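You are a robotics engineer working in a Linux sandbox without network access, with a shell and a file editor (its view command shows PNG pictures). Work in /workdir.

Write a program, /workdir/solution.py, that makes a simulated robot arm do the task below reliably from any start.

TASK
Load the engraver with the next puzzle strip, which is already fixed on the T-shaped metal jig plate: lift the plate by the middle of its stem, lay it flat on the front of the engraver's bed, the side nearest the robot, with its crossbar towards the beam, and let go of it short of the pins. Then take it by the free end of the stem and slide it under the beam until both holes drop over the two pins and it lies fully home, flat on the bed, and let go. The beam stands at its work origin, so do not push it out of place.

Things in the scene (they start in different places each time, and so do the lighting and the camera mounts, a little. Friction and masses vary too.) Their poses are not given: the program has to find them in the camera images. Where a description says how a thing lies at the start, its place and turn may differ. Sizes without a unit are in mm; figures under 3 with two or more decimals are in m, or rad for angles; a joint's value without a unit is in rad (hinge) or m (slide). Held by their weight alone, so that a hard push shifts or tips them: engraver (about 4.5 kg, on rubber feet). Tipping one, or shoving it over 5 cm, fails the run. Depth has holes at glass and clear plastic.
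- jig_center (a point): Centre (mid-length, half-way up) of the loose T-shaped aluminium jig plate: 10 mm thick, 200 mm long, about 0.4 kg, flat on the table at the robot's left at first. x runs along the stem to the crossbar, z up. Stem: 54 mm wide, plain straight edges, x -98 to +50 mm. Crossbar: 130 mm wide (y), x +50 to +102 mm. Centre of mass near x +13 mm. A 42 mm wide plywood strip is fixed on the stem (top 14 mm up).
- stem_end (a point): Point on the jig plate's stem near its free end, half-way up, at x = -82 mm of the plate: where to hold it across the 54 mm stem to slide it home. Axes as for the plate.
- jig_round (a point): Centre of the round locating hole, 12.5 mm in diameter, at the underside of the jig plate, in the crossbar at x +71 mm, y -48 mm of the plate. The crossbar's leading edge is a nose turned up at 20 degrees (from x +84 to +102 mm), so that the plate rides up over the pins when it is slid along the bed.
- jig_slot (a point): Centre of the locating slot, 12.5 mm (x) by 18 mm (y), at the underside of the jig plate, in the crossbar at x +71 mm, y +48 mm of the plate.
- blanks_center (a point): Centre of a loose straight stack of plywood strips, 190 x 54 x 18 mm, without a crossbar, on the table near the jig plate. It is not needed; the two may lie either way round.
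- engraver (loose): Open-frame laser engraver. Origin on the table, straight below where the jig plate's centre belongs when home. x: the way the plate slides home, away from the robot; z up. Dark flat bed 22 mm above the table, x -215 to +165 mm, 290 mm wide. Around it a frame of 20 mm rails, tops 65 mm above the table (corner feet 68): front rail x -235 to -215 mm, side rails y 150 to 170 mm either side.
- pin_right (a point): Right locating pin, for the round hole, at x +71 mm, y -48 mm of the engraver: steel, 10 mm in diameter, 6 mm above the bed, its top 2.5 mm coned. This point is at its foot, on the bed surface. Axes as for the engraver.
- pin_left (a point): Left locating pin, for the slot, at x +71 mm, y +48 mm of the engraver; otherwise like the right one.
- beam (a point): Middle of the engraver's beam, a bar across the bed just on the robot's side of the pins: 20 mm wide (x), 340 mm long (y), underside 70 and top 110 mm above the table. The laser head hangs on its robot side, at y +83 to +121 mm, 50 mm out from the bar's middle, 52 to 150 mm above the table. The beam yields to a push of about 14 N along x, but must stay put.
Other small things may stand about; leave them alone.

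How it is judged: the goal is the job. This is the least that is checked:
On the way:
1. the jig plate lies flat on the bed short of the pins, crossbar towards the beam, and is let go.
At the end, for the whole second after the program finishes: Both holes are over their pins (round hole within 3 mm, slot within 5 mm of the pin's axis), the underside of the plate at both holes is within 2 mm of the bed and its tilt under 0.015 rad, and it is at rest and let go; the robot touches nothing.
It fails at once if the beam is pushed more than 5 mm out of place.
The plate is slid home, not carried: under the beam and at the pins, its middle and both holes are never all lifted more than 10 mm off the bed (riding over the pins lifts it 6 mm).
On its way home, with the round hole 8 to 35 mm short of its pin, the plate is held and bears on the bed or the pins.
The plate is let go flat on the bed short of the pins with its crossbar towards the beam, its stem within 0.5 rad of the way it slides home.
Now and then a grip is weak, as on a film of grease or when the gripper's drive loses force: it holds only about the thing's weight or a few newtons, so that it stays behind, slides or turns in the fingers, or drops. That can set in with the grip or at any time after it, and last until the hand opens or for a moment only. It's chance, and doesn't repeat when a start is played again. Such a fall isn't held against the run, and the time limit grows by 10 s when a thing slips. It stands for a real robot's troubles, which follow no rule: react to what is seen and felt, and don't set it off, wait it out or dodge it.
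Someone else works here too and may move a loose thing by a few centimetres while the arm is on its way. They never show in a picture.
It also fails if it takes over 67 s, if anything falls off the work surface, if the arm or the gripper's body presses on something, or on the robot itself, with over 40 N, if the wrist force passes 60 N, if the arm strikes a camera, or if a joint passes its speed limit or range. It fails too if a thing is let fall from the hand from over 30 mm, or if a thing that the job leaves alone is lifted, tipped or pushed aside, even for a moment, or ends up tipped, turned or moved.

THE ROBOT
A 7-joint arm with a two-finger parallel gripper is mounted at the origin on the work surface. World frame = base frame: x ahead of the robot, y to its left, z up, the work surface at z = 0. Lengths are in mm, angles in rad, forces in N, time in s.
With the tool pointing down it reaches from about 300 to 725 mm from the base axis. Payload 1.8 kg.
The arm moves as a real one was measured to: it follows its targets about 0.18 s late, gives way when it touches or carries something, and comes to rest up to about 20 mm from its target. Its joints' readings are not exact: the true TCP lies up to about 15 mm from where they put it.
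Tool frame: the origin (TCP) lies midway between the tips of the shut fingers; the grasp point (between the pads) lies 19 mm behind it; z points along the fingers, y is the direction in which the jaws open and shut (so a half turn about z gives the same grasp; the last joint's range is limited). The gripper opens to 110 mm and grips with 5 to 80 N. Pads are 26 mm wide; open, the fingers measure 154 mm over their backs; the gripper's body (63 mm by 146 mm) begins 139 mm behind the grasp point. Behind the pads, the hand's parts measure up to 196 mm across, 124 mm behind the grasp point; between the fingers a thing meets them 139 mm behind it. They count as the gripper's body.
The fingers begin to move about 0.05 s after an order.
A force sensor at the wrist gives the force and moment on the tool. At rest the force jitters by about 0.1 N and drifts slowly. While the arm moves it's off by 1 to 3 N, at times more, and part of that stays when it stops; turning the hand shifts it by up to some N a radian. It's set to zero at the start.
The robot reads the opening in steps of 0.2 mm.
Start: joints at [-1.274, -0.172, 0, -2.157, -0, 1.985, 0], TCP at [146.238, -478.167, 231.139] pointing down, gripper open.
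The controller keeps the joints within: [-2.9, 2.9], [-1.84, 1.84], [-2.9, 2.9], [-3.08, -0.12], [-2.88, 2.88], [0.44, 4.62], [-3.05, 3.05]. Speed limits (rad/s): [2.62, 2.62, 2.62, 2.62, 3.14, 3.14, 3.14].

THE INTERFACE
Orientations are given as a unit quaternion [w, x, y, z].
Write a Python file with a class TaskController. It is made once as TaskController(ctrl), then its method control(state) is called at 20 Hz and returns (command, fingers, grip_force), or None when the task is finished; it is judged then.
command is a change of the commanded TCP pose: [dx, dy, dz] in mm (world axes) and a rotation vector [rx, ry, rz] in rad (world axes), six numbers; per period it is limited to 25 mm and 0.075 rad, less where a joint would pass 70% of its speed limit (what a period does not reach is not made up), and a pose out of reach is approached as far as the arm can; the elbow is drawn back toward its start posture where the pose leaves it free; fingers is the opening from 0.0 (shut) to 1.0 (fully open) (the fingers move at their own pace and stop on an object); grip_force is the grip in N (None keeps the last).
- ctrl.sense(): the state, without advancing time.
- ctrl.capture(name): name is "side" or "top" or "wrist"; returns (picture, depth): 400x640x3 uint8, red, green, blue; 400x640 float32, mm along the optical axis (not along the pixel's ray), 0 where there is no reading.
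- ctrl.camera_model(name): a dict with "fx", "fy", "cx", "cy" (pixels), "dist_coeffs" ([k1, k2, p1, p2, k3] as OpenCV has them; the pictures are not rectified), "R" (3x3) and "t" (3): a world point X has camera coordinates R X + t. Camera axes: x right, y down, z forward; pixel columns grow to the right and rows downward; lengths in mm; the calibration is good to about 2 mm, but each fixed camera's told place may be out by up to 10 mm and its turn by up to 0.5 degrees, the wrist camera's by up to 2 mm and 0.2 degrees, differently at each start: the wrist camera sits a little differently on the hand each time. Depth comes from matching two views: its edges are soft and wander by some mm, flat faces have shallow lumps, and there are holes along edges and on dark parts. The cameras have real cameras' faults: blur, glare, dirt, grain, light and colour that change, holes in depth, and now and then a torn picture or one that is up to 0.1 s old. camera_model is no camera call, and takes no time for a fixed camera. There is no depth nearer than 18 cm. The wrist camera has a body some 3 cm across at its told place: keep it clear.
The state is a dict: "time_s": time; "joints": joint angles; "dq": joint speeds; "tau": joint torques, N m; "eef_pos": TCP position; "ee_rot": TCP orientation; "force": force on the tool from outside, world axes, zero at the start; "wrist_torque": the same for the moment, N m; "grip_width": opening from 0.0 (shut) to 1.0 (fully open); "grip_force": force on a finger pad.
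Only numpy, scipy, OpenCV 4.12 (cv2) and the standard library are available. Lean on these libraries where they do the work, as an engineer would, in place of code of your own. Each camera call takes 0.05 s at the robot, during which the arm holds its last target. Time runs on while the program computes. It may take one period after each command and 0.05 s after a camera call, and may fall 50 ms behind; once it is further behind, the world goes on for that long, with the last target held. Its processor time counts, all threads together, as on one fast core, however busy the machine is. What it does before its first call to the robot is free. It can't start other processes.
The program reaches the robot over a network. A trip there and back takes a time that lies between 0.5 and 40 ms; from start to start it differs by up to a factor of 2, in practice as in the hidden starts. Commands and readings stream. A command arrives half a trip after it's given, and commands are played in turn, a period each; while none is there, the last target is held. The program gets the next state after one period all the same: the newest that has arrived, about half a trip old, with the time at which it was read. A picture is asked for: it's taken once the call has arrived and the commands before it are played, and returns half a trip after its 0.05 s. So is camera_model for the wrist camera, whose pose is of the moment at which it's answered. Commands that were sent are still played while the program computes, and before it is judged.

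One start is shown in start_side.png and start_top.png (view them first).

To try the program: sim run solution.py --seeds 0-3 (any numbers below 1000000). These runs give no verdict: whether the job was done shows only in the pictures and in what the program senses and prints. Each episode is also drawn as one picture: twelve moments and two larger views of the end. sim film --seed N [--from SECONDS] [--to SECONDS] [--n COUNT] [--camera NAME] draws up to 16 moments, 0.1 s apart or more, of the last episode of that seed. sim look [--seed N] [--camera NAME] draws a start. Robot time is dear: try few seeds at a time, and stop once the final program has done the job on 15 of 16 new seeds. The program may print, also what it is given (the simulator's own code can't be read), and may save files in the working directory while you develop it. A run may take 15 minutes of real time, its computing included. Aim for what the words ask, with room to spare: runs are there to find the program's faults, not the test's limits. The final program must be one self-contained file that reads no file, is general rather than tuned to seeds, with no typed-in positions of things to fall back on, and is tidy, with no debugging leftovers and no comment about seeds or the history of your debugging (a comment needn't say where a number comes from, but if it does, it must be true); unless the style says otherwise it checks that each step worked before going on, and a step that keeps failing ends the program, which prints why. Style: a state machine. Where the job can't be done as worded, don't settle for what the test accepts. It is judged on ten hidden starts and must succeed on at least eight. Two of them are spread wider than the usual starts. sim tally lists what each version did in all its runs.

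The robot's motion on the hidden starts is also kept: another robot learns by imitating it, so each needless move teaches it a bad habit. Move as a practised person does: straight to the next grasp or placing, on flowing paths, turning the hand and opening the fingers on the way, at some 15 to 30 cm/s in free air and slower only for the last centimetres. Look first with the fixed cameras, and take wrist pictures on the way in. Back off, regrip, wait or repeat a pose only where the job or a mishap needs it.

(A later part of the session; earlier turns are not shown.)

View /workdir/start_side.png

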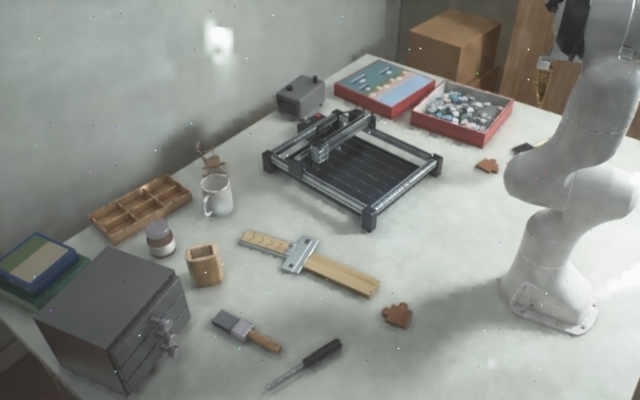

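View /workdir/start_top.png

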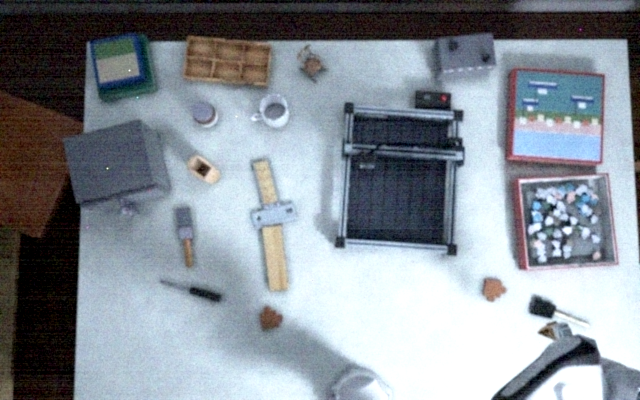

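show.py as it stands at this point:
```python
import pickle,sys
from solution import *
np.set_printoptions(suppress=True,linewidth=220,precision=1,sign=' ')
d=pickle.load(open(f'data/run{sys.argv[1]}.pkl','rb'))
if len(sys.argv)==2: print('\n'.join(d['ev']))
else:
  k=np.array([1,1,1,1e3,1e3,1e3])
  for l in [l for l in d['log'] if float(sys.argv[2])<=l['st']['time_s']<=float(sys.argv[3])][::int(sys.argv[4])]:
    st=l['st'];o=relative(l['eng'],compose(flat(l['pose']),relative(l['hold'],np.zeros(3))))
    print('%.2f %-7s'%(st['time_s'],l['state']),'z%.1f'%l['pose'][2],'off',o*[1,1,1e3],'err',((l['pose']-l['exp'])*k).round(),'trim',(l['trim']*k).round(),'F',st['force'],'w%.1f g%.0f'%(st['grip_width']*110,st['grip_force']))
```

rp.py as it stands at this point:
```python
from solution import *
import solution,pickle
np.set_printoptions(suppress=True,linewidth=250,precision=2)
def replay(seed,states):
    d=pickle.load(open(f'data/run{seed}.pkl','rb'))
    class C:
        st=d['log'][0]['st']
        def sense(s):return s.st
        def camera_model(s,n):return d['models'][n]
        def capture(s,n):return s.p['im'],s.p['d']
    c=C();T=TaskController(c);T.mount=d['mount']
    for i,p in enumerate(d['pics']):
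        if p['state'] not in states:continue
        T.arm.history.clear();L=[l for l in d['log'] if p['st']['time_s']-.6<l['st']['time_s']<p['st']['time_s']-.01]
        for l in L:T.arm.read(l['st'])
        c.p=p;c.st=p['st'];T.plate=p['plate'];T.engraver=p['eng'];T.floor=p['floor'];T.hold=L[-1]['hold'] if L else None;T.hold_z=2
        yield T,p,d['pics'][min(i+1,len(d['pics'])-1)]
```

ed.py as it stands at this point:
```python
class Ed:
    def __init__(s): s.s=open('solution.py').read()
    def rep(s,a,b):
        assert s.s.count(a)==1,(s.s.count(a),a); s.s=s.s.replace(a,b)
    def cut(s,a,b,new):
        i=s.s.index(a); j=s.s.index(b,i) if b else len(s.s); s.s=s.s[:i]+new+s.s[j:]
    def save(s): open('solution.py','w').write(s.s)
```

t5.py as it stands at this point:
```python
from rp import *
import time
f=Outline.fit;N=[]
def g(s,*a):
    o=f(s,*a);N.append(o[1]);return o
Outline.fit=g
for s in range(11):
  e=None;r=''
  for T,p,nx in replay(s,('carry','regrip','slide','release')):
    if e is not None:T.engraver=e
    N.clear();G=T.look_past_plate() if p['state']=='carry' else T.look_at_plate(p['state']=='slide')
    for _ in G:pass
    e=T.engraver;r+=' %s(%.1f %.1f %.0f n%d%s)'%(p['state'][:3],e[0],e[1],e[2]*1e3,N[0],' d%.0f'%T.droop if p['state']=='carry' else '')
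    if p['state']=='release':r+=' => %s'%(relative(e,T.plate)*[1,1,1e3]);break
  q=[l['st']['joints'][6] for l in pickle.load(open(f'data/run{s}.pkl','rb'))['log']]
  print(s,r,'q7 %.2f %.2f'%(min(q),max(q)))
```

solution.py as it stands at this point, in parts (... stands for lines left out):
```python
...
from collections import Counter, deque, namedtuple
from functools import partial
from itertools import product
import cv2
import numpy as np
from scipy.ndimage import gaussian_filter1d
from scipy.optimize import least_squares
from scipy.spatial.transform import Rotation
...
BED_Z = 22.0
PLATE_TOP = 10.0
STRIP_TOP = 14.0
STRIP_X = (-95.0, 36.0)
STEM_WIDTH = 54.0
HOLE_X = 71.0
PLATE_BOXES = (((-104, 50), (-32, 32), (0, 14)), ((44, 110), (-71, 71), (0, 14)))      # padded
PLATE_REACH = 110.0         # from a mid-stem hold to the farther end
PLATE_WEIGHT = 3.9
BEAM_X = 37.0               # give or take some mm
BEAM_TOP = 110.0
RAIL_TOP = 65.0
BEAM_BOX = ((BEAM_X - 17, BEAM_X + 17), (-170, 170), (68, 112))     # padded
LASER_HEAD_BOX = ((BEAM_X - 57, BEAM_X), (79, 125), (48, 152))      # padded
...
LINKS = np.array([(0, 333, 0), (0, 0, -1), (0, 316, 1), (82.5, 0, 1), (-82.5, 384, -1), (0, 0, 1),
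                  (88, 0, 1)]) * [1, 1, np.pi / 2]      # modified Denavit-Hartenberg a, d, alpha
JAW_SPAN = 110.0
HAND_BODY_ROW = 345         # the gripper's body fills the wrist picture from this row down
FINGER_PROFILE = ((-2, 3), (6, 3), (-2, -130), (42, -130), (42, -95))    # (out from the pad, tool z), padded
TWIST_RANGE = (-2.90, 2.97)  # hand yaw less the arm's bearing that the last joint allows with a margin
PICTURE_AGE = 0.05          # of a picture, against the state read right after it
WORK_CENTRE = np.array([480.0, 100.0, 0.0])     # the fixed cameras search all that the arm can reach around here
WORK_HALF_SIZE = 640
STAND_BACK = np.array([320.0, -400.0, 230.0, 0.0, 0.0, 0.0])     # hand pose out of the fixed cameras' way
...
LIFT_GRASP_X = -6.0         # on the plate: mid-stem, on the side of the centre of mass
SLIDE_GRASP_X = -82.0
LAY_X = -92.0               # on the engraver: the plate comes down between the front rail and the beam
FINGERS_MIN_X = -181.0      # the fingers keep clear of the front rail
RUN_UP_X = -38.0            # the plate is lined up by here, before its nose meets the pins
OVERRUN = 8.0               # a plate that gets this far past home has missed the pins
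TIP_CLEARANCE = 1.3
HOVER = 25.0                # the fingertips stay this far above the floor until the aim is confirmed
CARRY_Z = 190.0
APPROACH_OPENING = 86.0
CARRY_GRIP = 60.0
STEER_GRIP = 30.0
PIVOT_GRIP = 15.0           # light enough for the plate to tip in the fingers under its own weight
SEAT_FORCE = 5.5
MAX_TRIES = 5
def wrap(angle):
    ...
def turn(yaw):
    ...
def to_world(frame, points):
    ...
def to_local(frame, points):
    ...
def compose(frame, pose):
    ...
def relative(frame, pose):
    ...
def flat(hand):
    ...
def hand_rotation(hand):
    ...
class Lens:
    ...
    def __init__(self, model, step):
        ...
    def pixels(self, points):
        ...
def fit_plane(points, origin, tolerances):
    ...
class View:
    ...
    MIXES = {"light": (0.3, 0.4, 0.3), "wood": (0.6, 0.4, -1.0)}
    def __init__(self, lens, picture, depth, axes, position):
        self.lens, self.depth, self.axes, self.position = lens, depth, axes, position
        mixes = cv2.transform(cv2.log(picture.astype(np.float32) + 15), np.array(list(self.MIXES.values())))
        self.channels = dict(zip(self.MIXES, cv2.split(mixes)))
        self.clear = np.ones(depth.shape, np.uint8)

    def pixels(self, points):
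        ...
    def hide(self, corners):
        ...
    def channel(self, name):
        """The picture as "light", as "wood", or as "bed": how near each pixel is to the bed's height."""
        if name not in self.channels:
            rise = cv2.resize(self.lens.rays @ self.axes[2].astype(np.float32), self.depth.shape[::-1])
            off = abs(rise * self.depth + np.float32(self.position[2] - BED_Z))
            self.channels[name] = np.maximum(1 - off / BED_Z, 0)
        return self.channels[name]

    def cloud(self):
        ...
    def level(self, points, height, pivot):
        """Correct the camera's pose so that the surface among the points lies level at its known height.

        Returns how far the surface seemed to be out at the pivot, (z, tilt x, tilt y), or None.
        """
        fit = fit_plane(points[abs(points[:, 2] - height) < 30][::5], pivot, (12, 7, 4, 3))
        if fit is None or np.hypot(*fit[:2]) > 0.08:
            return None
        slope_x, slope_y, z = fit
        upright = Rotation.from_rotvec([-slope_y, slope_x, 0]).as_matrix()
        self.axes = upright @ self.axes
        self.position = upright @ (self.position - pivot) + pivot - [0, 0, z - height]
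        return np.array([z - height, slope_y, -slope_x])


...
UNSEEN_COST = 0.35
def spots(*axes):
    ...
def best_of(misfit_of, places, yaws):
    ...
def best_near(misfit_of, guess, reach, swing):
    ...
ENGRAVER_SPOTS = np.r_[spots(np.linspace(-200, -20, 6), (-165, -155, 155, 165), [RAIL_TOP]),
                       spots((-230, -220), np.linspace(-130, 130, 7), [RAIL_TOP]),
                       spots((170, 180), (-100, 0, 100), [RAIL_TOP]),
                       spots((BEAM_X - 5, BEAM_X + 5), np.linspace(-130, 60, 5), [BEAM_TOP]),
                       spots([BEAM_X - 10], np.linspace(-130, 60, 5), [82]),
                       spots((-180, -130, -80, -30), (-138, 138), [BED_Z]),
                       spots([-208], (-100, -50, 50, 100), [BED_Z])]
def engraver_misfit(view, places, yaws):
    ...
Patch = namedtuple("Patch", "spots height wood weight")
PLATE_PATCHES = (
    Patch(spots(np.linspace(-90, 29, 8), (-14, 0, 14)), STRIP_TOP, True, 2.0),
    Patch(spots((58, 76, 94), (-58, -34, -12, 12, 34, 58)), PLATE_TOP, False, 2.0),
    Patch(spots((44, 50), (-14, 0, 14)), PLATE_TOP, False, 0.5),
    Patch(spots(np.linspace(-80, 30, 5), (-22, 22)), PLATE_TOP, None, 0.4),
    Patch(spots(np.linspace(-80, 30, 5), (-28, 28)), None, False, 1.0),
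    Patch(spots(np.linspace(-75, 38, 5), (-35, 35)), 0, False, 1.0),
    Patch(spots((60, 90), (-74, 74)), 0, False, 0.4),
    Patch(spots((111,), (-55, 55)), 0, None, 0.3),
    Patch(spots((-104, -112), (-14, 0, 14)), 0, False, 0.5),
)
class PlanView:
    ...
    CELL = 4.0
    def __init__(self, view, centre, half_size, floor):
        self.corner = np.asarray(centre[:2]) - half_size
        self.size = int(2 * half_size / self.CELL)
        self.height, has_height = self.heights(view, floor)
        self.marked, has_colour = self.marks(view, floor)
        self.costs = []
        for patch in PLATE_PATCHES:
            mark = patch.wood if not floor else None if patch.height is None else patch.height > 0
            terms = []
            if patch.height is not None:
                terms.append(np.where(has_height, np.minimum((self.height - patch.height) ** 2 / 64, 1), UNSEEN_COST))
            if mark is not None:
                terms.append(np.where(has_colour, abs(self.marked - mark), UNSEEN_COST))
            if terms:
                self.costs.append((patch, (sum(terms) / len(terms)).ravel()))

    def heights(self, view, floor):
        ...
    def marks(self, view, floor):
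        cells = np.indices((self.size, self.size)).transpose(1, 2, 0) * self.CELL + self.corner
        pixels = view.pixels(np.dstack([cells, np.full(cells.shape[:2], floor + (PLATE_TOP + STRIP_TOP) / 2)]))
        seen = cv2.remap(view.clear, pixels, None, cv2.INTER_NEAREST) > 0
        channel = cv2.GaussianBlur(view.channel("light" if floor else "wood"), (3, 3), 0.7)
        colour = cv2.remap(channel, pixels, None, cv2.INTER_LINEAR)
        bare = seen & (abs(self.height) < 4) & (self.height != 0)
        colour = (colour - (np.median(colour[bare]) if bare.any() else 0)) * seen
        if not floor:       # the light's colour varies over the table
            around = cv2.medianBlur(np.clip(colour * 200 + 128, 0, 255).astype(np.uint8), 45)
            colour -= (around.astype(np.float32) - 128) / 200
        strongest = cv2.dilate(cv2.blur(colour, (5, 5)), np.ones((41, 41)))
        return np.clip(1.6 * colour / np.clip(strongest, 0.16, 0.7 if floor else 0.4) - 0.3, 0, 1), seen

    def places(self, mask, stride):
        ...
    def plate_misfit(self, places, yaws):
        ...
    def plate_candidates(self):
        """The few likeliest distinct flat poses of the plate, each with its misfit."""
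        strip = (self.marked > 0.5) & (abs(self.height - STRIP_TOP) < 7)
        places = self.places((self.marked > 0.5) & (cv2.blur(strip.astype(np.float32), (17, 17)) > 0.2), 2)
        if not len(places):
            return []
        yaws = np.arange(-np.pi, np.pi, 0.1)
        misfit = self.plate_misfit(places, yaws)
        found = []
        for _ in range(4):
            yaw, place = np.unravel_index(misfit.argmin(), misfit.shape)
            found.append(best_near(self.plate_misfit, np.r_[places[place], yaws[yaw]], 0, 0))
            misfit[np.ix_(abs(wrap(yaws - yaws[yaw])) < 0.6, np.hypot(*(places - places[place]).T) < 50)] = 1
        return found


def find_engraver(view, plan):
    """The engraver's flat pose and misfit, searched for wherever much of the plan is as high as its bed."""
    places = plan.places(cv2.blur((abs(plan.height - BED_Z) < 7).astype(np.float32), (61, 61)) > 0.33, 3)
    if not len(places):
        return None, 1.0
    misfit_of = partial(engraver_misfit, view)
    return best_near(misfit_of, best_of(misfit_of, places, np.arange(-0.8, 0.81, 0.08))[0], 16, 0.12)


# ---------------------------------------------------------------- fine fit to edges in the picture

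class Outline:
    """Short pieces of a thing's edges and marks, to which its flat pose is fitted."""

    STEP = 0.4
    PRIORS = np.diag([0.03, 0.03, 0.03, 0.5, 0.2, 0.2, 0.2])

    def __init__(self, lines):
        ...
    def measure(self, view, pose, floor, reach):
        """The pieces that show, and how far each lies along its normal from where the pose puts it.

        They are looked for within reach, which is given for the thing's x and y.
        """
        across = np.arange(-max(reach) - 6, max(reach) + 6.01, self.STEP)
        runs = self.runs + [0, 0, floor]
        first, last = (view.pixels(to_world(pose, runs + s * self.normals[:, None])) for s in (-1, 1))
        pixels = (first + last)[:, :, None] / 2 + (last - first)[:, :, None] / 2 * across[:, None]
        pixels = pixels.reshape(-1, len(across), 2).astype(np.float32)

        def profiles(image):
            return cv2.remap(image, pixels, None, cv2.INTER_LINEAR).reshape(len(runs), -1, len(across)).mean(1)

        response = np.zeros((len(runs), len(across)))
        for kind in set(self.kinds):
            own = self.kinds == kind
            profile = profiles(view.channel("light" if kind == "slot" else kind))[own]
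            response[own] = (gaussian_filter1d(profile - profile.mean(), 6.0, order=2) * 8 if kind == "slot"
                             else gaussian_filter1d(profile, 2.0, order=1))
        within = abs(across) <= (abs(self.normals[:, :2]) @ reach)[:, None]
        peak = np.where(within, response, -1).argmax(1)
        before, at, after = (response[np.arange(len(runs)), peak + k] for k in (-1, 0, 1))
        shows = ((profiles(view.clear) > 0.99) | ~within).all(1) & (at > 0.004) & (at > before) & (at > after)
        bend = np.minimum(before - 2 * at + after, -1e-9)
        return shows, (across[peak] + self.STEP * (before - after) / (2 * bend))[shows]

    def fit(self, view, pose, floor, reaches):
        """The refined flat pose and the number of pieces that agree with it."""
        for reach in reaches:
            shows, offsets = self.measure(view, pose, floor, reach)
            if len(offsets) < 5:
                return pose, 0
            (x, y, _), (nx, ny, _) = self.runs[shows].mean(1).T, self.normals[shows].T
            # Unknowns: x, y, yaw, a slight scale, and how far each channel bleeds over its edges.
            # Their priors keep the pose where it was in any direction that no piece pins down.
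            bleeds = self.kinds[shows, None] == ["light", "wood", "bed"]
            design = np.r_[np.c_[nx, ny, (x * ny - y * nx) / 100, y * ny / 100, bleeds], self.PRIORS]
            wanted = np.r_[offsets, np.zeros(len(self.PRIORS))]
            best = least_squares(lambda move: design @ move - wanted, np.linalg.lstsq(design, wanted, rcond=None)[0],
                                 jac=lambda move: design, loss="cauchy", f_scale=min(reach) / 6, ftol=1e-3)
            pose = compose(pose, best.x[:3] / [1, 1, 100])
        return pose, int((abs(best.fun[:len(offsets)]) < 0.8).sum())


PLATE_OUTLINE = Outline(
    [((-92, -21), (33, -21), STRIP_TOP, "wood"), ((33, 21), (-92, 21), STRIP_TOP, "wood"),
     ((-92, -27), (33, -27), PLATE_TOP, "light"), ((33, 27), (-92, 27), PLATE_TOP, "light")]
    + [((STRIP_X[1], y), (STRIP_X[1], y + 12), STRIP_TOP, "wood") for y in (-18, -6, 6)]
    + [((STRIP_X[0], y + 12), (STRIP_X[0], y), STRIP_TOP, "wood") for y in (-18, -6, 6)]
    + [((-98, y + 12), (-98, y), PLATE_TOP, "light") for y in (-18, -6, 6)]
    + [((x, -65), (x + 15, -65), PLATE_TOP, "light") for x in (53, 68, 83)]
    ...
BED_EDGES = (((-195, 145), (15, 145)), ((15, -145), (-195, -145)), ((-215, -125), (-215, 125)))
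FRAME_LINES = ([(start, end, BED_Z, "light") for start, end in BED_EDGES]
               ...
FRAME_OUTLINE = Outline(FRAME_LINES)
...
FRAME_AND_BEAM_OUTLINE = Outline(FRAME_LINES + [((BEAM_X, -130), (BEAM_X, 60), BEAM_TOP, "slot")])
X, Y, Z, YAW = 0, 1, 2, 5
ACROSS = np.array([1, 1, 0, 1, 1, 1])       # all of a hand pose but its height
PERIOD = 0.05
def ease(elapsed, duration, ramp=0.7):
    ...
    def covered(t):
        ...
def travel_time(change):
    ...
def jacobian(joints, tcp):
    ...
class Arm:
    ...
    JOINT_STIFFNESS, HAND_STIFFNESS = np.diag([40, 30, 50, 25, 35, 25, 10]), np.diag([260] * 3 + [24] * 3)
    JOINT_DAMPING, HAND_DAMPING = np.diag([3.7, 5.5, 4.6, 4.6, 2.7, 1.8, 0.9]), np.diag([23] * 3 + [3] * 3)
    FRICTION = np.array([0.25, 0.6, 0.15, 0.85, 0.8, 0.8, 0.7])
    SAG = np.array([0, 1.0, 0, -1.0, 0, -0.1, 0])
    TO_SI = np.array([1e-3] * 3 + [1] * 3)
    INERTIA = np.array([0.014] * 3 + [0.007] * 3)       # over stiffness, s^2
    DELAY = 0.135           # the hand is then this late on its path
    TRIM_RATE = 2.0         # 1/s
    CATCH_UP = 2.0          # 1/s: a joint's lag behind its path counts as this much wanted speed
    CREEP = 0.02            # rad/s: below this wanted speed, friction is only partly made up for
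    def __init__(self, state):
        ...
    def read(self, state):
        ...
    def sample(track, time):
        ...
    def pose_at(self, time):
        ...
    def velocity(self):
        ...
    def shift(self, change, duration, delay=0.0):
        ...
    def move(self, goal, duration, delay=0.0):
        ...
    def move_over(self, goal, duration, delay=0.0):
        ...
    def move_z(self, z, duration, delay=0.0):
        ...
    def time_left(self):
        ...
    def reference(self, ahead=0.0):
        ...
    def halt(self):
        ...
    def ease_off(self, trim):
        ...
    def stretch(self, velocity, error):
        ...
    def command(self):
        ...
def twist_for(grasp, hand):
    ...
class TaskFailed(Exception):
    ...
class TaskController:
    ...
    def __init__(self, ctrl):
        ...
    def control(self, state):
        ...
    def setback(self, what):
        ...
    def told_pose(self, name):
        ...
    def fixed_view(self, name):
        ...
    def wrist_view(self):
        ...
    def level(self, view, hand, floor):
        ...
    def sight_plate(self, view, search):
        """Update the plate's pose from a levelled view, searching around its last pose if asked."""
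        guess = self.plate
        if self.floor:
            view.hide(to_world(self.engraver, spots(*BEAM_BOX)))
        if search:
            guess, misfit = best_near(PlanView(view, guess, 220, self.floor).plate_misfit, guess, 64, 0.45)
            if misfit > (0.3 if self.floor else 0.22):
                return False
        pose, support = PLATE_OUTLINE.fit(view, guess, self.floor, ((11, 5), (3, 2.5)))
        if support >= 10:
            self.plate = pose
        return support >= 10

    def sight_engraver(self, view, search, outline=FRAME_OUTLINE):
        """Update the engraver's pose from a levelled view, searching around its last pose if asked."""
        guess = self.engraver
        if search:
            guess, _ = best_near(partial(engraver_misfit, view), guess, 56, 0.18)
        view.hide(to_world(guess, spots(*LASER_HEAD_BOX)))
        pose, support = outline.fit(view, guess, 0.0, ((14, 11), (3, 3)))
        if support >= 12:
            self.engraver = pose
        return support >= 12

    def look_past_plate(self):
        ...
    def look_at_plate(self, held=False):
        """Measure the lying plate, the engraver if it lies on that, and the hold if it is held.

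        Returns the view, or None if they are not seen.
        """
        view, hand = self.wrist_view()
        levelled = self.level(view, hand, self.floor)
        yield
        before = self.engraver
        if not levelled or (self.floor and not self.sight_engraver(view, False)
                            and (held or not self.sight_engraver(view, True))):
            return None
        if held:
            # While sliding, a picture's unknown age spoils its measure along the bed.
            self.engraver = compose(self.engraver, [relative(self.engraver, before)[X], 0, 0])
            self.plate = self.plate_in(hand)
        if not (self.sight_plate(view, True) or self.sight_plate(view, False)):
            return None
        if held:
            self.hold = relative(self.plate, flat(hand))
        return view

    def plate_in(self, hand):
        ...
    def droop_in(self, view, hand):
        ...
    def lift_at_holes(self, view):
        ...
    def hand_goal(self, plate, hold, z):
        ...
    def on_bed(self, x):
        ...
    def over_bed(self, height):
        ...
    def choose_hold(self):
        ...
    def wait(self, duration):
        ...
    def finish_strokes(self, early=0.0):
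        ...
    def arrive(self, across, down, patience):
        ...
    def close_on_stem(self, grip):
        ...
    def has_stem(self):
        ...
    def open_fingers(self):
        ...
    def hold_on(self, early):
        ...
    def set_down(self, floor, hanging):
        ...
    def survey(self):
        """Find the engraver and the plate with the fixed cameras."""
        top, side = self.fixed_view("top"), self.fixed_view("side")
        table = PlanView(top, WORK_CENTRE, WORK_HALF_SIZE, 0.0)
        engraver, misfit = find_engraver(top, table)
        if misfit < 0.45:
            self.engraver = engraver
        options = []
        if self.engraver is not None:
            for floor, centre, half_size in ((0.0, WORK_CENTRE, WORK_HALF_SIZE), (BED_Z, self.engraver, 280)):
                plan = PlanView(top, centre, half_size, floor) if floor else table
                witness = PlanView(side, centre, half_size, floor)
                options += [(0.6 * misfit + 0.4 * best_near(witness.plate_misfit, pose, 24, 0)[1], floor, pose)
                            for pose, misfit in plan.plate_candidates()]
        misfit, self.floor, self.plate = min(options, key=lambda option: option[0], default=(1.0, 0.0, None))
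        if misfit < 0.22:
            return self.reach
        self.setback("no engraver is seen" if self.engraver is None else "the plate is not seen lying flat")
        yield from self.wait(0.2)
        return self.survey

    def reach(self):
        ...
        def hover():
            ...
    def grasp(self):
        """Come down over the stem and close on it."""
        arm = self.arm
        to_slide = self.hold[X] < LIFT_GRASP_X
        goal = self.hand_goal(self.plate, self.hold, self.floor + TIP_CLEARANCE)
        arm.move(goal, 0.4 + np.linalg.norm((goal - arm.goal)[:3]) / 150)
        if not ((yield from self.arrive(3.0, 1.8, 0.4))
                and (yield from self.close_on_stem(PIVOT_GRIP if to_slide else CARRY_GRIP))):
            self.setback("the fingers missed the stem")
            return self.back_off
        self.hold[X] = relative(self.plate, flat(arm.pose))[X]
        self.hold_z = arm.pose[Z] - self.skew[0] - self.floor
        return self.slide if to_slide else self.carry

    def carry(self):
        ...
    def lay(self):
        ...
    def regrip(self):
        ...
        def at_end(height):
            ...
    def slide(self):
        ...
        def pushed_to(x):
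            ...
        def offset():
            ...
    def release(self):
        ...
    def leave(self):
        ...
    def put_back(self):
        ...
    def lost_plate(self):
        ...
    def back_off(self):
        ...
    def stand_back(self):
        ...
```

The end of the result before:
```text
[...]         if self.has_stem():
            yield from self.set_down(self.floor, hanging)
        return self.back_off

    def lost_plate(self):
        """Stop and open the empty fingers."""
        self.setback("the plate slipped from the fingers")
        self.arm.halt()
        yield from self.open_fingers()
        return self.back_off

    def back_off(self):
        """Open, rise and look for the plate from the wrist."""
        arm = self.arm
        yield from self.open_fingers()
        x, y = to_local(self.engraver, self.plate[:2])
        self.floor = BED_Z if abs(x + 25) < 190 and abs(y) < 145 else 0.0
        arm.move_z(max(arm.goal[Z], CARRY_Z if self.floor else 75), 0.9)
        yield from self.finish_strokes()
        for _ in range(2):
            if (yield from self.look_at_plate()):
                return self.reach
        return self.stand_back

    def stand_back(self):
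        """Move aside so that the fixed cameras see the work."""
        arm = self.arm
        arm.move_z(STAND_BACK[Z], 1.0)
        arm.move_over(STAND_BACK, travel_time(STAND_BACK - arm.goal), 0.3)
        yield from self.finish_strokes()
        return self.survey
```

```bash
cd /workdir; python3 show.py 11 | head -24; cat > t7.py <<'E'
from rp import *
import sys
out=[];ims=[]
for T,p,nx in replay(sys.argv[1],('survey',)):
    v=T.fixed_view(p['n']);pv=PlanView(v,WORK_CENTRE,640,0);ims.append(p['im'][...,::-1])
    f=lambda a:cv2.resize(cv2.applyColorMap(np.clip(a,0,255).astype('u1'),20)[::-1,::-1],None,fx=2,fy=2,interpolation=0)
    out.append(np.vstack([ims[-1],f(pv.height*8+40)[100:500],f(pv.marked*255)[100:500]]))
    if len(out)==2:break
cv2.imwrite('m.png',np.hstack(out))
E
python3 t7.py 11; python3 show.py 13 11.6 14 2
```

View /workdir/m.png

```text
   near r16 [ 540.  -156.     0.1] 0.18
   near r24 [520.   248.    -0.44] 0.26
   near r24 [468.  272.    2.7] 0.37
   near r24 [540.   236.     0.14] 0.32
   near r24 [324.   164.     1.82] 0.36
   near r24 [ 816.   -216.     -0.44] 0.59
   near r24 [ 796.  -156.     0.2] 0.61
   near r24 [ 772.   -132.      1.02] 0.57
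   near r24 [596.  -72.    1.6] 0.52
  ^ t=0.01 hand [ 145.87 -476.94  230.11   -1.27] skew [0. 0. 0.] hold None cpu 0.368
0.01 survey
   near r16 [ 540.  -156.     0.1] 0.23
   near r24 [528.   248.    -0.44] 0.26
   near r24 [412.   308.     2.54] 0.35
   near r24 [552.   236.     0.16] 0.32
   near r24 [388.  536.   -2.9] 0.37
   near r24 [596.   -52.     1.56] 0.53
   near r24 [612.   -16.    -1.46] 0.57
   near r24 [596.   -16.     0.44] 0.54
   near r24 [ 748.   -152.      1.54] 0.59
  ^ t=0.51 hand [ 145.86 -476.94  230.11   -1.27] skew [0. 0. 0.] hold None cpu 0.283
   near r16 [ 540.  -156.     0.1] 0.22
   near r24 [464.  280.   -0.5] 0.35
   near r24 [408.   312.     2.56] 0.36
11.62 lay     z28.6 off [-88.5  -0.6   1. ] err [ 0.  0.  0. -0. -0.  0.] trim [ 2.  0. -4. -6.  0. -1.] F [-0.4 -0.   0.2] w51.5 g15
11.72 regrip  z28.6 off [-10.6  -0.5   1. ] err [ 0.  0.  0. -0. -1.  0.] trim [ 2.  0. -4. -6.  0. -1.] F [ 0.4 -0.   0. ] w71.4 g0
11.82 regrip  z28.6 off [-10.6  -0.5   1. ] err [ 0.  0. -0. -0. -1.  0.] trim [ 2.  0. -4. -6.  1. -1.] F [ 0.1 -0.2 -0.2] w84.1 g0
11.92 regrip  z29.1 off [-10.5  -0.5   1. ] err [ 1. -0. -1. -0. -2.  0.] trim [ 2.  0. -4. -6.  1. -1.] F [ 1.1 -0.3 -0.3] w85.9 g0
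12.02 regrip  z30.3 off [-14.2  -0.3   1. ] err [ 3. -0. -2. -0. -2.  0.] trim [ 1.  0. -3. -5.  1. -1.] F [ 1.4 -0.  -0.1] w85.9 g0
12.12 regrip  z29.3 off [-24.7   0.2   1.3] err [ 3.  0. -4. -0. -3.  0.] trim [ 1.  0. -3. -5.  2. -1.] F [ 1.9  0.2  0. ] w86.1 g0
12.22 regrip  z28.5 off [-40.5   0.8   1.3] err [ 3.  1. -5.  0. -2.  0.] trim [ 0. -0. -2. -6.  2. -1.] F [ 0.3  0.5 -0.1] w86.1 g0
12.32 regrip  z29.4 off [-57.5   1.    0.3] err [ 3.  1. -4.  0. -2. -1.] trim [-0. -0. -1. -6.  3. -1.] F [-0.5  0.4  0.1] w86.1 g0
12.42 regrip  z31.6 off [-71.6   0.9  -1. ] err [ 3.  1. -2.  0. -2. -2.] trim [-1. -1. -0. -6.  3. -1.] F [-0.7  0.5  0.5] w86.1 g0
12.52 regrip  z33.9 off [-80.5   0.8  -1.8] err [ 4.  1.  1.  0. -4. -3.] trim [-2. -1. -0. -6.  4. -0.] F [-0.3 -0.1  0.2] w86.1 g0
12.62 regrip  z35.3 off [-84.5   0.9  -2. ] err [ 4.  1.  2. -0. -6. -3.] trim [-2. -1. -1. -6.  5.  0.] F [-0.1  0.   0.1] w86.1 g0
12.78 grasp   z35.2 off [-89.9  -3.1 -10.8] err [ 3.  2.  2. -0. -6. -3.] trim [-3. -2. -1. -6.  6.  1.] F [ 0.5  0.1 -0.2] w86.1 g0
12.88 grasp   z35.0 off [-90.2  -3.3 -11.2] err [ 2.  1.  2.  0. -5. -4.] trim [-3. -2. -2. -6.  7.  2.] F [ 0.6 -0.   0.1] w86.1 g0
12.98 grasp   z34.2 off [-91.6  -3.9  -8.9] err [ 1.  1.  2. -0. -3. -2.] trim [-4. -2. -2. -6.  8.  2.] F [ 0.8  0.8  0.7] w86.1 g0
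13.08 grasp   z31.5 off [-94.7  -5.6  -4.2] err [-2. -1.  1. -1. -0.  2.] trim [-4. -2. -2. -5.  8.  2.] F [ 0.2 -0.5  0.6] w86.1 g0
13.18 grasp   z28.9 off [-97.4  -7.2  -1.8] err [-4. -2.  0. -3.  3.  3.] trim [-3. -2. -2. -5.  7.  1.] F [-0.2 -0.7 -0.5] w86.1 g0
13.28 grasp   z28.1 off [-98.1  -7.7  -2.3] err [-4. -3.  0. -4.  5.  2.] trim [-2. -1. -2. -4.  7.  1.] F [ 0.8 -0.   0.1] w86.1 g0
13.38 grasp   z28.1 off [-98.1  -7.7  -2.3] err [-4. -3.  0. -4.  5.  2.] trim [-1. -0. -2. -3.  6.  0.] F [ 0.3 -0.2 -0.1] w86.1 g0
13.48 grasp   z28.1 off [-98.1  -7.7  -2.2] err [-4. -3.  0. -4.  5.  2.] trim [-0.  0. -2. -3.  5. -0.] F [ 0.5 -0.2  0.2] w86.1 g0
13.58 grasp   z28.1 off [-98.1  -7.7  -2.3] err [-4. -3.  0. -4.  5.  2.] trim [ 1.  1. -3. -2.  4. -1.] F [ 0.3 -0.  -0.1] w86.1 g0
13.68 grasp   z28.3 off [-97.8  -7.7  -2.2] err [-4. -3.  1. -4.  4.  2.] trim [ 1.  1. -3. -1.  3. -1.] F [ 0.3 -0.1  0.3] w86.1 g0
13.78 grasp   z28.4 off [-97.4  -7.5  -1.7] err [-4. -3.  1. -4.  4.  3.] trim [ 2.  2. -3. -1.  2. -2.] F [ 0.5 -0.2  0.2] w66.2 g0
13.88 grasp   z28.4 off [-97.   -7.1  -1.4] err [-3. -2.  1. -4.  3.  3.] trim [ 3.  2. -3.  0.  1. -2.] F [-0.5 -0.1  1. ] w51.8 g15
13.98 slide   z28.4 off [-94.   -7.1  -1.3] err [-3. -2.  1. -4.  3.  3.] trim [ 3.  3. -3.  1.  1. -3.] F [-0.3 -0.3  0.7] w51.8 g15
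```

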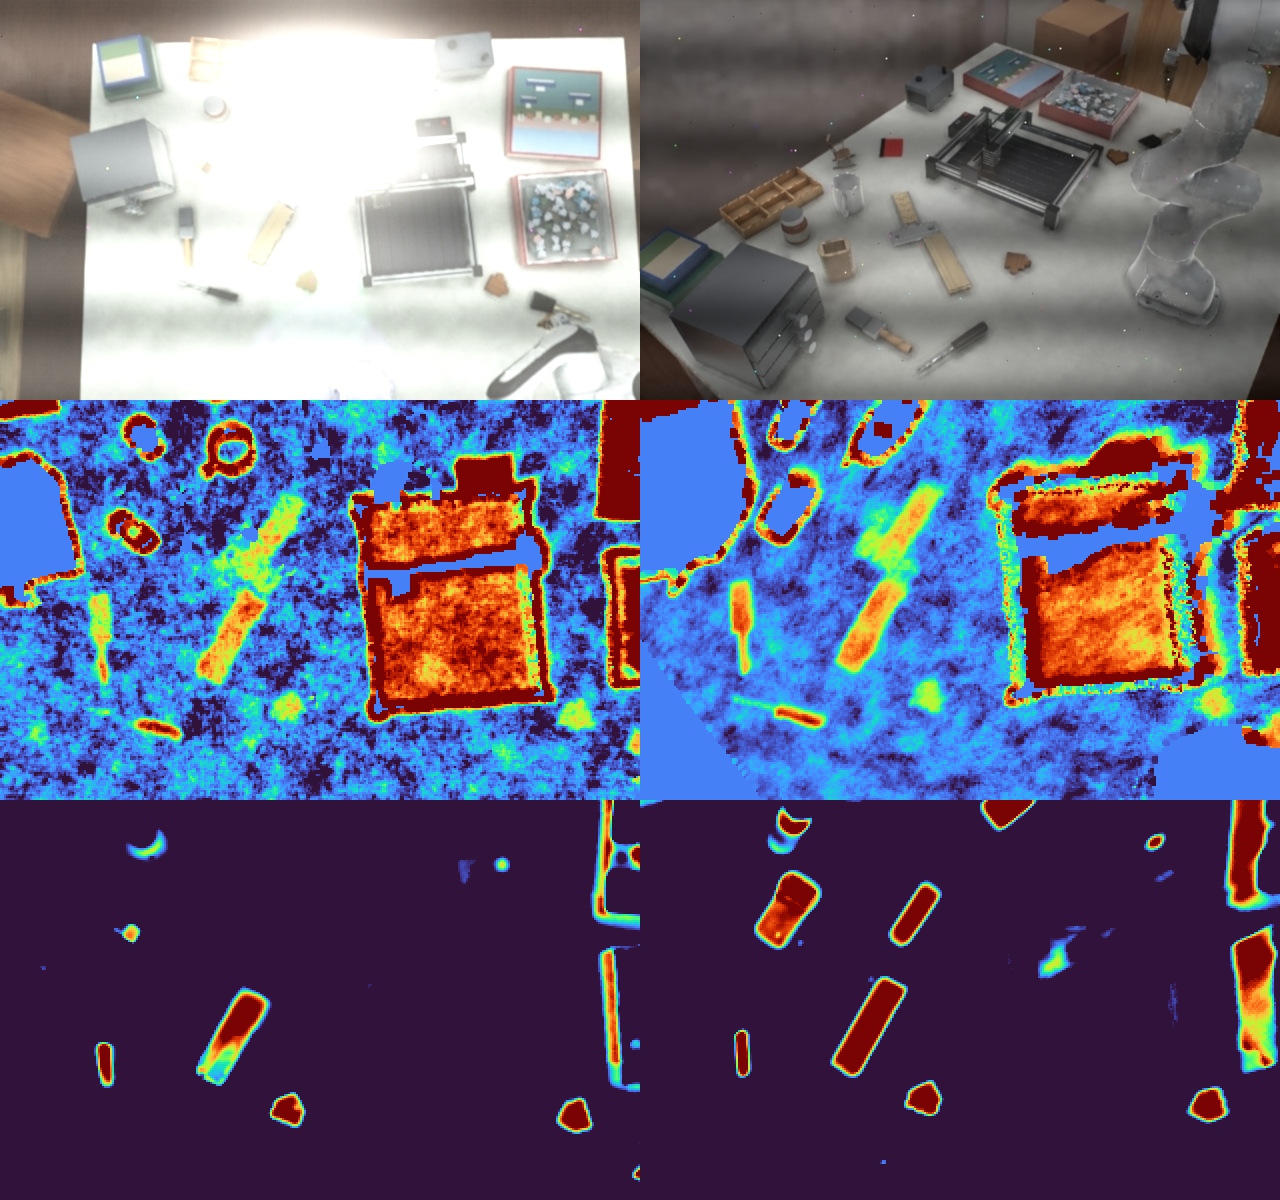

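```bash
cd /workdir; python3 - <<'E'
from ed import Ed
e=Ed()
e.rep("        self.clear = np.ones(depth.shape, np.uint8)\n","        self.glare = cv2.inRange(picture, (238, 238, 238), (255, 255, 255))\n        self.clear = np.ones(depth.shape, np.uint8)\n        self.floor = 0.0\n")
e.cut('''        """The picture as "light"''',"        return self.channels[name]",'''        """The picture as "light" or "wood", or its depth as "bed" (at the bed's height) or "raised" (off the floor)."""
        if name not in self.channels:
            rise = cv2.resize(self.lens.rays @ self.axes[2].astype(np.float32), self.depth.shape[::-1])
            z = rise * self.depth + np.float32(self.position[2])
            if name == "bed":
                self.channels[name] = np.maximum(1 - abs(z - BED_Z) / BED_Z, 0)
            else:
                read = (self.depth > 0).astype(np.float32)
                raised = cv2.blur(np.clip((z - self.floor) / PLATE_TOP, 0, 1) * read, (3, 3))
                share = cv2.blur(read, (3, 3))
                self.channels[name] = raised / np.where(share > 0.1, share, np.nan)
''')
e.rep("        self.axes = upright @ self.axes\n","        self.floor, self.axes = height, upright @ self.axes\n")
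e.rep("        peak = np.where(within, response, -1).argmax(1)","        peak = np.where(within & np.isfinite(response), response, -1).argmax(1)")
e.rep("(at > 0.004) & (at > before) & (at > after)","(at > np.where(self.kinds == \"raised\", 0.04, 0.004))\n        shows &= (at > before) & (at > after)")
e.rep('["light", "wood", "bed"]','["light", "wood", "bed", "raised"]')
e.rep("0.5, 0.2, 0.2, 0.2])","0.5, 0.2, 0.2, 0.2, 0.2])")
e.cut("PLATE_OUTLINE = ","BED_EDGES",'''STRIP_EDGES = ([((-92, -21), (33, -21)), ((33, 21), (-92, 21))]
               + [((STRIP_X[1], y), (STRIP_X[1], y + 12)) for y in (-18, -6, 6)]
               + [((STRIP_X[0], y + 12), (STRIP_X[0], y)) for y in (-18, -6, 6)])
METAL_EDGES = ([((-92, -27), (33, -27)), ((33, 27), (-92, 27)), ((53, -65), (99, -65)), ((99, 65), (53, 65))]
               + [((-98, y + 12), (-98, y)) for y in (-18, -6, 6)])
CROSSBAR_EDGES = [((50, 62), (50, 32)), ((50, -32), (50, -62)), ((102, -36), (102, 36))]
PLATE_OUTLINE = Outline([(*edge, STRIP_TOP, "wood") for edge in STRIP_EDGES]
                        + [(*edge, PLATE_TOP, "light") for edge in METAL_EDGES]
                        + [(*edge, PLATE_TOP - 2, "raised") for edge in METAL_EDGES + CROSSBAR_EDGES])
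''')
e.rep("self.marked, has_colour = self.marks(view, floor)","self.marked, self.washed_out, has_colour = self.marks(view, floor)")
e.rep('''                terms.append(np.where(has_colour, abs(self.marked - mark), UNSEEN_COST))
''','''                stand_in = 0.05 + 0.9 * terms[0] if terms else 0.1      # under glare, height speaks for colour
                colour = np.where(self.washed_out, stand_in, abs(self.marked - mark))
                terms.append(np.where(has_colour, colour, UNSEEN_COST))
''')
e.rep("        return np.clip(1.6 * colour / np.clip(strongest, 0.16, 0.7 if floor else 0.4) - 0.3, 0, 1), seen","""        marked = np.clip(1.6 * colour / np.clip(strongest, 0.16, 0.7 if floor else 0.4) - 0.3, 0, 1)
        return marked, cv2.remap(view.glare, pixels, None, cv2.INTER_NEAREST) > 0, seen""")
e.cut("        strip = (self.marked > 0.5)","        if not len(places)",'''        likely = (self.marked > 0.5) | self.washed_out
        strip = likely & (abs(self.height - STRIP_TOP) < 7)
        places = self.places(likely & (cv2.blur(strip.astype(np.float32), (17, 17)) > 0.25), 2)
''')
e.cut("                plan = PlanView(top, centre","        misfit, self.floor, self.plate = min",'''                plans = (PlanView(top, centre, half_size, floor) if floor else table,
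                         PlanView(side, centre, half_size, floor))
                for plan, witness in (plans, plans[::-1]):
                    for pose, misfit in plan.plate_candidates():
                        second = min(best_near(witness.plate_misfit, pose, 24, 0)[1], UNSEEN_COST)
                        options.append((0.65 * misfit + 0.35 * second, floor, pose))
''')
e.rep("            for floor, centre, half_size in ((0.0, WORK_CENTRE, WORK_HALF_SIZE), (BED_Z, self.engraver, 280)):\n","""            areas = [(0.0, WORK_CENTRE, WORK_HALF_SIZE)]
            if self.picked_at is not None:
                areas.append((BED_Z, self.engraver, 280))
            for floor, centre, half_size in areas:
""")
e.rep("(self.sight_plate(view, True) or self.sight_plate(view, False))","(self.sight_plate(view, True) or (self.floor and self.sight_plate(view, False)))")
e.s=e.s.replace("support >= 12","support >= MIN_SUPPORT").replace("support >= 10","support >= MIN_SUPPORT")
e.rep("class Outline:","MIN_SUPPORT = 10            # pieces that must agree for a fit to count\n\n\nclass Outline:")
e.rep("self.arrive(3.0, 1.8, 0.4)","self.arrive(4.5 if to_slide else 3.0, 1.8, 0.4)")
e.save()
E
cat > t8.py <<'E'
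from rp import *
import time,builtins
def mn(*a,**k):
    if 'key' in k:
        o=sorted(a[0],key=k['key']);b=o[0];r=[x for x in o if np.hypot(*(x[2]-b[2])[:2])>40 or np.cos(x[2][2]-b[2][2])<.8][0];print('survey %.2f vs %.2f'%(b[0],r[0]),b[2],end=' ')
    return builtins.min(*a,**k)
solution.min=mn
f=Outline.fit;N=[]
def g(s,*a):
    o=f(s,*a);N.append(o[1]);return o
Outline.fit=g
def run(G):
    try:
        while 1:next(G)
    except StopIteration as x:return x.value
for s in range(14):
    d=pickle.load(open(f'data/run{s}.pkl','rb'));T,p,_=next(replay(s,('survey',)));print(s,end=' ')
    for wash in(None,'top','both'):
        T.ctrl.capture=lambda n:(lambda p:(p['im']*0+255 if wash in(n,'both') else p['im'],p['d']))(d['pics'][n=='side'])
        t=time.process_time();next(T.survey(),0);print('%.2fs |'%(time.process_time()-t),end=' ')
    r='\n     '
    for T,p,nx in replay(s,('reach','regrip','release')):
        N.clear();t=time.process_time();ok=run(T.look_at_plate());t=time.process_time()-t;a=T.plate;T.plate=p['plate'];p['im']=p['im']*0+255;ok2=run(T.look_at_plate())
        r+='%s%s%s %s %dms; '%(p['state'][:3],'' if ok else ' FAIL',N,(relative(a,T.plate)*[1,1,100]).round(1) if ok2 else 'wfail',t*1e3)
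    print(r)
E
OMP_NUM_THREADS=1 python3 t8.py; python3 t5.py | sed 's/car.*rel/rel/'
```

```text
0 survey 0.12 vs 0.23 [472.   264.    -3.04] 0.29s | survey 0.13 vs 0.27 [472.   264.    -3.04] 0.29s | survey 0.16 vs 0.28 [472.   264.    -3.04] 0.35s | 
     rea[54, 21] [-0.2  0.   0.3] 45ms; rea[50, 18] [-0.5  0.5 -0.1] 42ms; reg[55, 42, 21, 16] [-0.1  0.3 -0. ] 63ms; rel[27, 31, 10, 7, 7] wfail 55ms; 
1 survey 0.08 vs 0.25 [396.   356.     2.62] 0.31s | survey 0.11 vs 0.26 [396.   356.     2.62] 0.31s | survey 0.14 vs 0.27 [396.  356.    2.6] 0.39s | 
     rea[33, 19] [-0.  -0.1  0.3] 55ms; rea[40, 19] [-0.1  0.7 -0.1] 59ms; reg[54, 49, 21, 16] [ 0.5  0.7 -0.2] 69ms; rel[26, 34, 10, 6, 6] wfail 69ms; 
2 survey 0.08 vs 0.20 [584.   388.    -3.02] 0.24s | survey 0.11 vs 0.25 [584.   388.    -3.02] 0.30s | survey 0.14 vs 0.26 [584.   388.    -3.06] 0.34s | 
     rea[38, 19] [-0.2 -0.2  0.3] 40ms; rea[52, 21] [-0.   0.3 -0.3] 44ms; reg[48, 47, 20, 14] [ 0.8  0.4 -0. ] 52ms; rel[27, 35, 10, 7, 7] wfail 61ms; 
3 survey 0.09 vs 0.21 [436.   420.     2.56] 0.25s | survey 0.11 vs 0.27 [436.   424.     2.58] 0.28s | survey 0.12 vs 0.27 [436.   424.     2.58] 0.32s | 
     rea[40, 22] [-0.1  0.2  0.1] 45ms; rea[53, 21] [-0.3  0.5  0.1] 42ms; rea[55, 23] [-0.4  0.3 -0.3] 27ms; rea[57, 21] [-0.5  0.4 -0.3] 29ms; reg[47, 47, 19, 10] [ 0.2  0.2 -0.3] 43ms; rel[27, 33, 10, 0, 0] wfail 49ms; 
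4 survey 0.10 vs 0.27 [424. 292.   3.] 0.18s | survey 0.12 vs 0.28 [424. 292.   3.] 0.23s | survey 0.15 vs 0.29 [424.   292.     2.98] 0.31s | 
     rea[35, 18] [-0.   0.4 -0.3] 26ms; rea[55, 20] [-0.5  0.6 -0.2] 42ms; rea[59, 23] [-0.2 -0.  -0. ] 25ms; rea[59, 23] [-0.8  0.3 -0.2] 32ms; rea[62, 23] [ 0.2 -0.  -0.1] 28ms; rea[58, 17] [0.  0.1 0.1] 25ms; reg[51, 48, 20, 11] [ 0.1  0.4 -0. ] 38ms; rel[27, 35, 10, 5, 5] wfail 35ms; 
5 survey 0.09 vs 0.27 [444.   264.     2.82] 0.26s | survey 0.12 vs 0.29 [448.   260.     2.88] 0.25s | survey 0.13 vs 0.26 [448.   260.     2.86] 0.29s | 
     rea[31, 19] [ 0.1  0.2 -0.2] 33ms; rea[45, 18] [-0.4  0.4 -0.5] 24ms; rea[61, 48, 22, 11] [ 0.   0.9 -0.6] 32ms; rea[29, 51, 13, 17] [ 0.1  0.6 -0.2] 42ms; reg[53, 40, 20, 0, 0] wfail 50ms; rel[27, 29, 10, 0, 0] wfail 39ms; 
6 survey 0.08 vs 0.27 [444.   236.    -2.56] 0.20s | survey 0.11 vs 0.27 [444.   236.    -2.56] 0.26s | survey 0.14 vs 0.28 [444.   232.    -2.56] 0.29s | 
     rea[41, 21] [ 0.   0.2 -0. ] 37ms; rea[43, 14] [ 0.7 -0.3  0.2] 39ms; reg[57, 54, 21, 18] [ 0.4  0.3 -0. ] 49ms; rel[27, 36, 10, 7, 7] wfail 52ms; 
7 survey 0.09 vs 0.28 [452.  288.    2.4] 0.24s | survey 0.11 vs 0.29 [452.  288.    2.4] 0.24s | survey 0.15 vs 0.31 [456.   284.     2.38] 0.33s | 
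     rea[35, 21] [-0.   0.5 -0.7] 35ms; rea[51, 19] [-0.9  0.5 -0.1] 45ms; reg[56, 46, 21, 13] [0.5 0.7 0.5] 39ms; rel[23, 38, 8, 11, 5, 0] wfail 52ms; rel[23, 44, 8, 9] wfail 54ms; rel[23, 41, 8, 10, 8, 8] wfail 50ms; reg[37, 45, 14, 11] [0.4 0.4 0. ] 58ms; rel[22, 39, 8, 10, 7, 0] wfail 37ms; rel[22, 38, 8, 8] wfail 53ms; rel[22, 43, 8, 8] wfail 50ms; reg[37, 48, 14, 11] [-0.1 -0.   0.2] 45ms; rel[27, 35, 10, 7, 7] wfail 54ms; 
8 survey 0.06 vs 0.24 [440.   336.     2.44] 0.21s | survey 0.10 vs 0.26 [440.   336.     2.44] 0.27s | survey 0.14 vs 0.30 [440.   336.     2.44] 0.30s | 
     rea[38, 21] [-0.3  0.1 -0.1] 38ms; rea[53, 21] [-0.7  0.4  0. ] 43ms; rea[68, 63, 28, 25] [0.3 0.  0. ] 60ms; rea[59, 50, 21, 16] [0.6 0.3 0.1] 37ms; rel[27, 33, 10, 6, 6] wfail 50ms; 
9 survey 0.12 vs 0.26 [408.   296.     2.48] 0.25s | survey 0.12 vs 0.25 [408.   296.     2.48] 0.26s | survey 0.15 vs 0.27 [408.   296.     2.46] 0.31s | 
     rea[40, 21] [0.1 0.4 0.4] 44ms; rea[47, 24] [-0.3  0.6  0.4] 31ms; rea[52, 19] [-0.3  0.9 -0.3] 38ms; reg[54, 52, 20, 15] [ 0.7  0.3 -0.2] 56ms; rel[27, 37, 10, 7, 7] wfail 51ms; 
10 survey 0.07 vs 0.21 [460.   432.    -2.92] 0.27s | survey 0.10 vs 0.26 [460.   444.    -2.98] 0.29s | survey 0.12 vs 0.30 [460.   432.    -2.92] 0.37s | 
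     rea[33, 19] [-0.1  0.6 -0.6] 47ms; rea[59, 22] [-0.8  0.4 -0.4] 49ms; reg[55, 45, 21, 10] [0.9 0.5 0.3] 62ms; rel[27, 35, 10, 6, 6] wfail 57ms; 
11 survey 0.11 vs 0.26 [664.   204.     2.58] 0.32s | survey 0.11 vs 0.26 [664.   204.     2.58] 0.34s | survey 0.15 vs 0.28 [664.   204.     2.58] 0.39s | 
     
12 survey 0.09 vs 0.29 [468.   316.    -2.98] 0.27s | survey 0.10 vs 0.28 [468.   316.    -2.98] 0.31s | survey 0.14 vs 0.27 [468.   316.    -2.98] 0.35s | 
     rea[43, 20] [ 0.3  0.1 -0.1] 44ms; rea[51, 18] [-0.9 -0.1  0.2] 48ms; reg[46, 43, 19, 7, 0] wfail 71ms; rel[27, 35, 10, 5, 5] wfail 53ms; 
13 survey 0.07 vs 0.27 [376.   332.    -2.66] 0.28s | survey 0.10 vs 0.27 [376.   332.    -2.66] 0.32s | survey 0.13 vs 0.27 [376.   332.    -2.66] 0.38s | 
     rea[49, 24] [-0.2  0.2  0. ] 49ms; rea[51, 23] [-0.4  0.3 -0.2] 39ms; reg[56, 44, 21, 10] [ 0.1 -0.2  0.3] 51ms; rel[28, 30, 10, 0, 0] wfail 51ms; 
0  rel(532.1 -84.1 20 n27) => [ 1.31  0.15 -0.7 ] q7 -2.70 0.00
1  rel(661.0 -30.3 -41 n26) => [ 1.91  0.12 -0.76] q7 -1.86 0.03
2  rel(557.0 -156.5 58 n27) => [1.3  0.27 0.11] q7 -2.62 0.00
Traceback (most recent call last):
  File "/workdir/t5.py", line 13, in <module>
    e=T.engraver;r+=' %s(%.1f %.1f %.0f n%d%s)'%(p['state'][:3],e[0],e[1],e[2]*1e3,N[0],' d%.0f'%T.droop if p['state']=='carry' else '')
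                                                                                   ~^^^
IndexError: list index out of range
```

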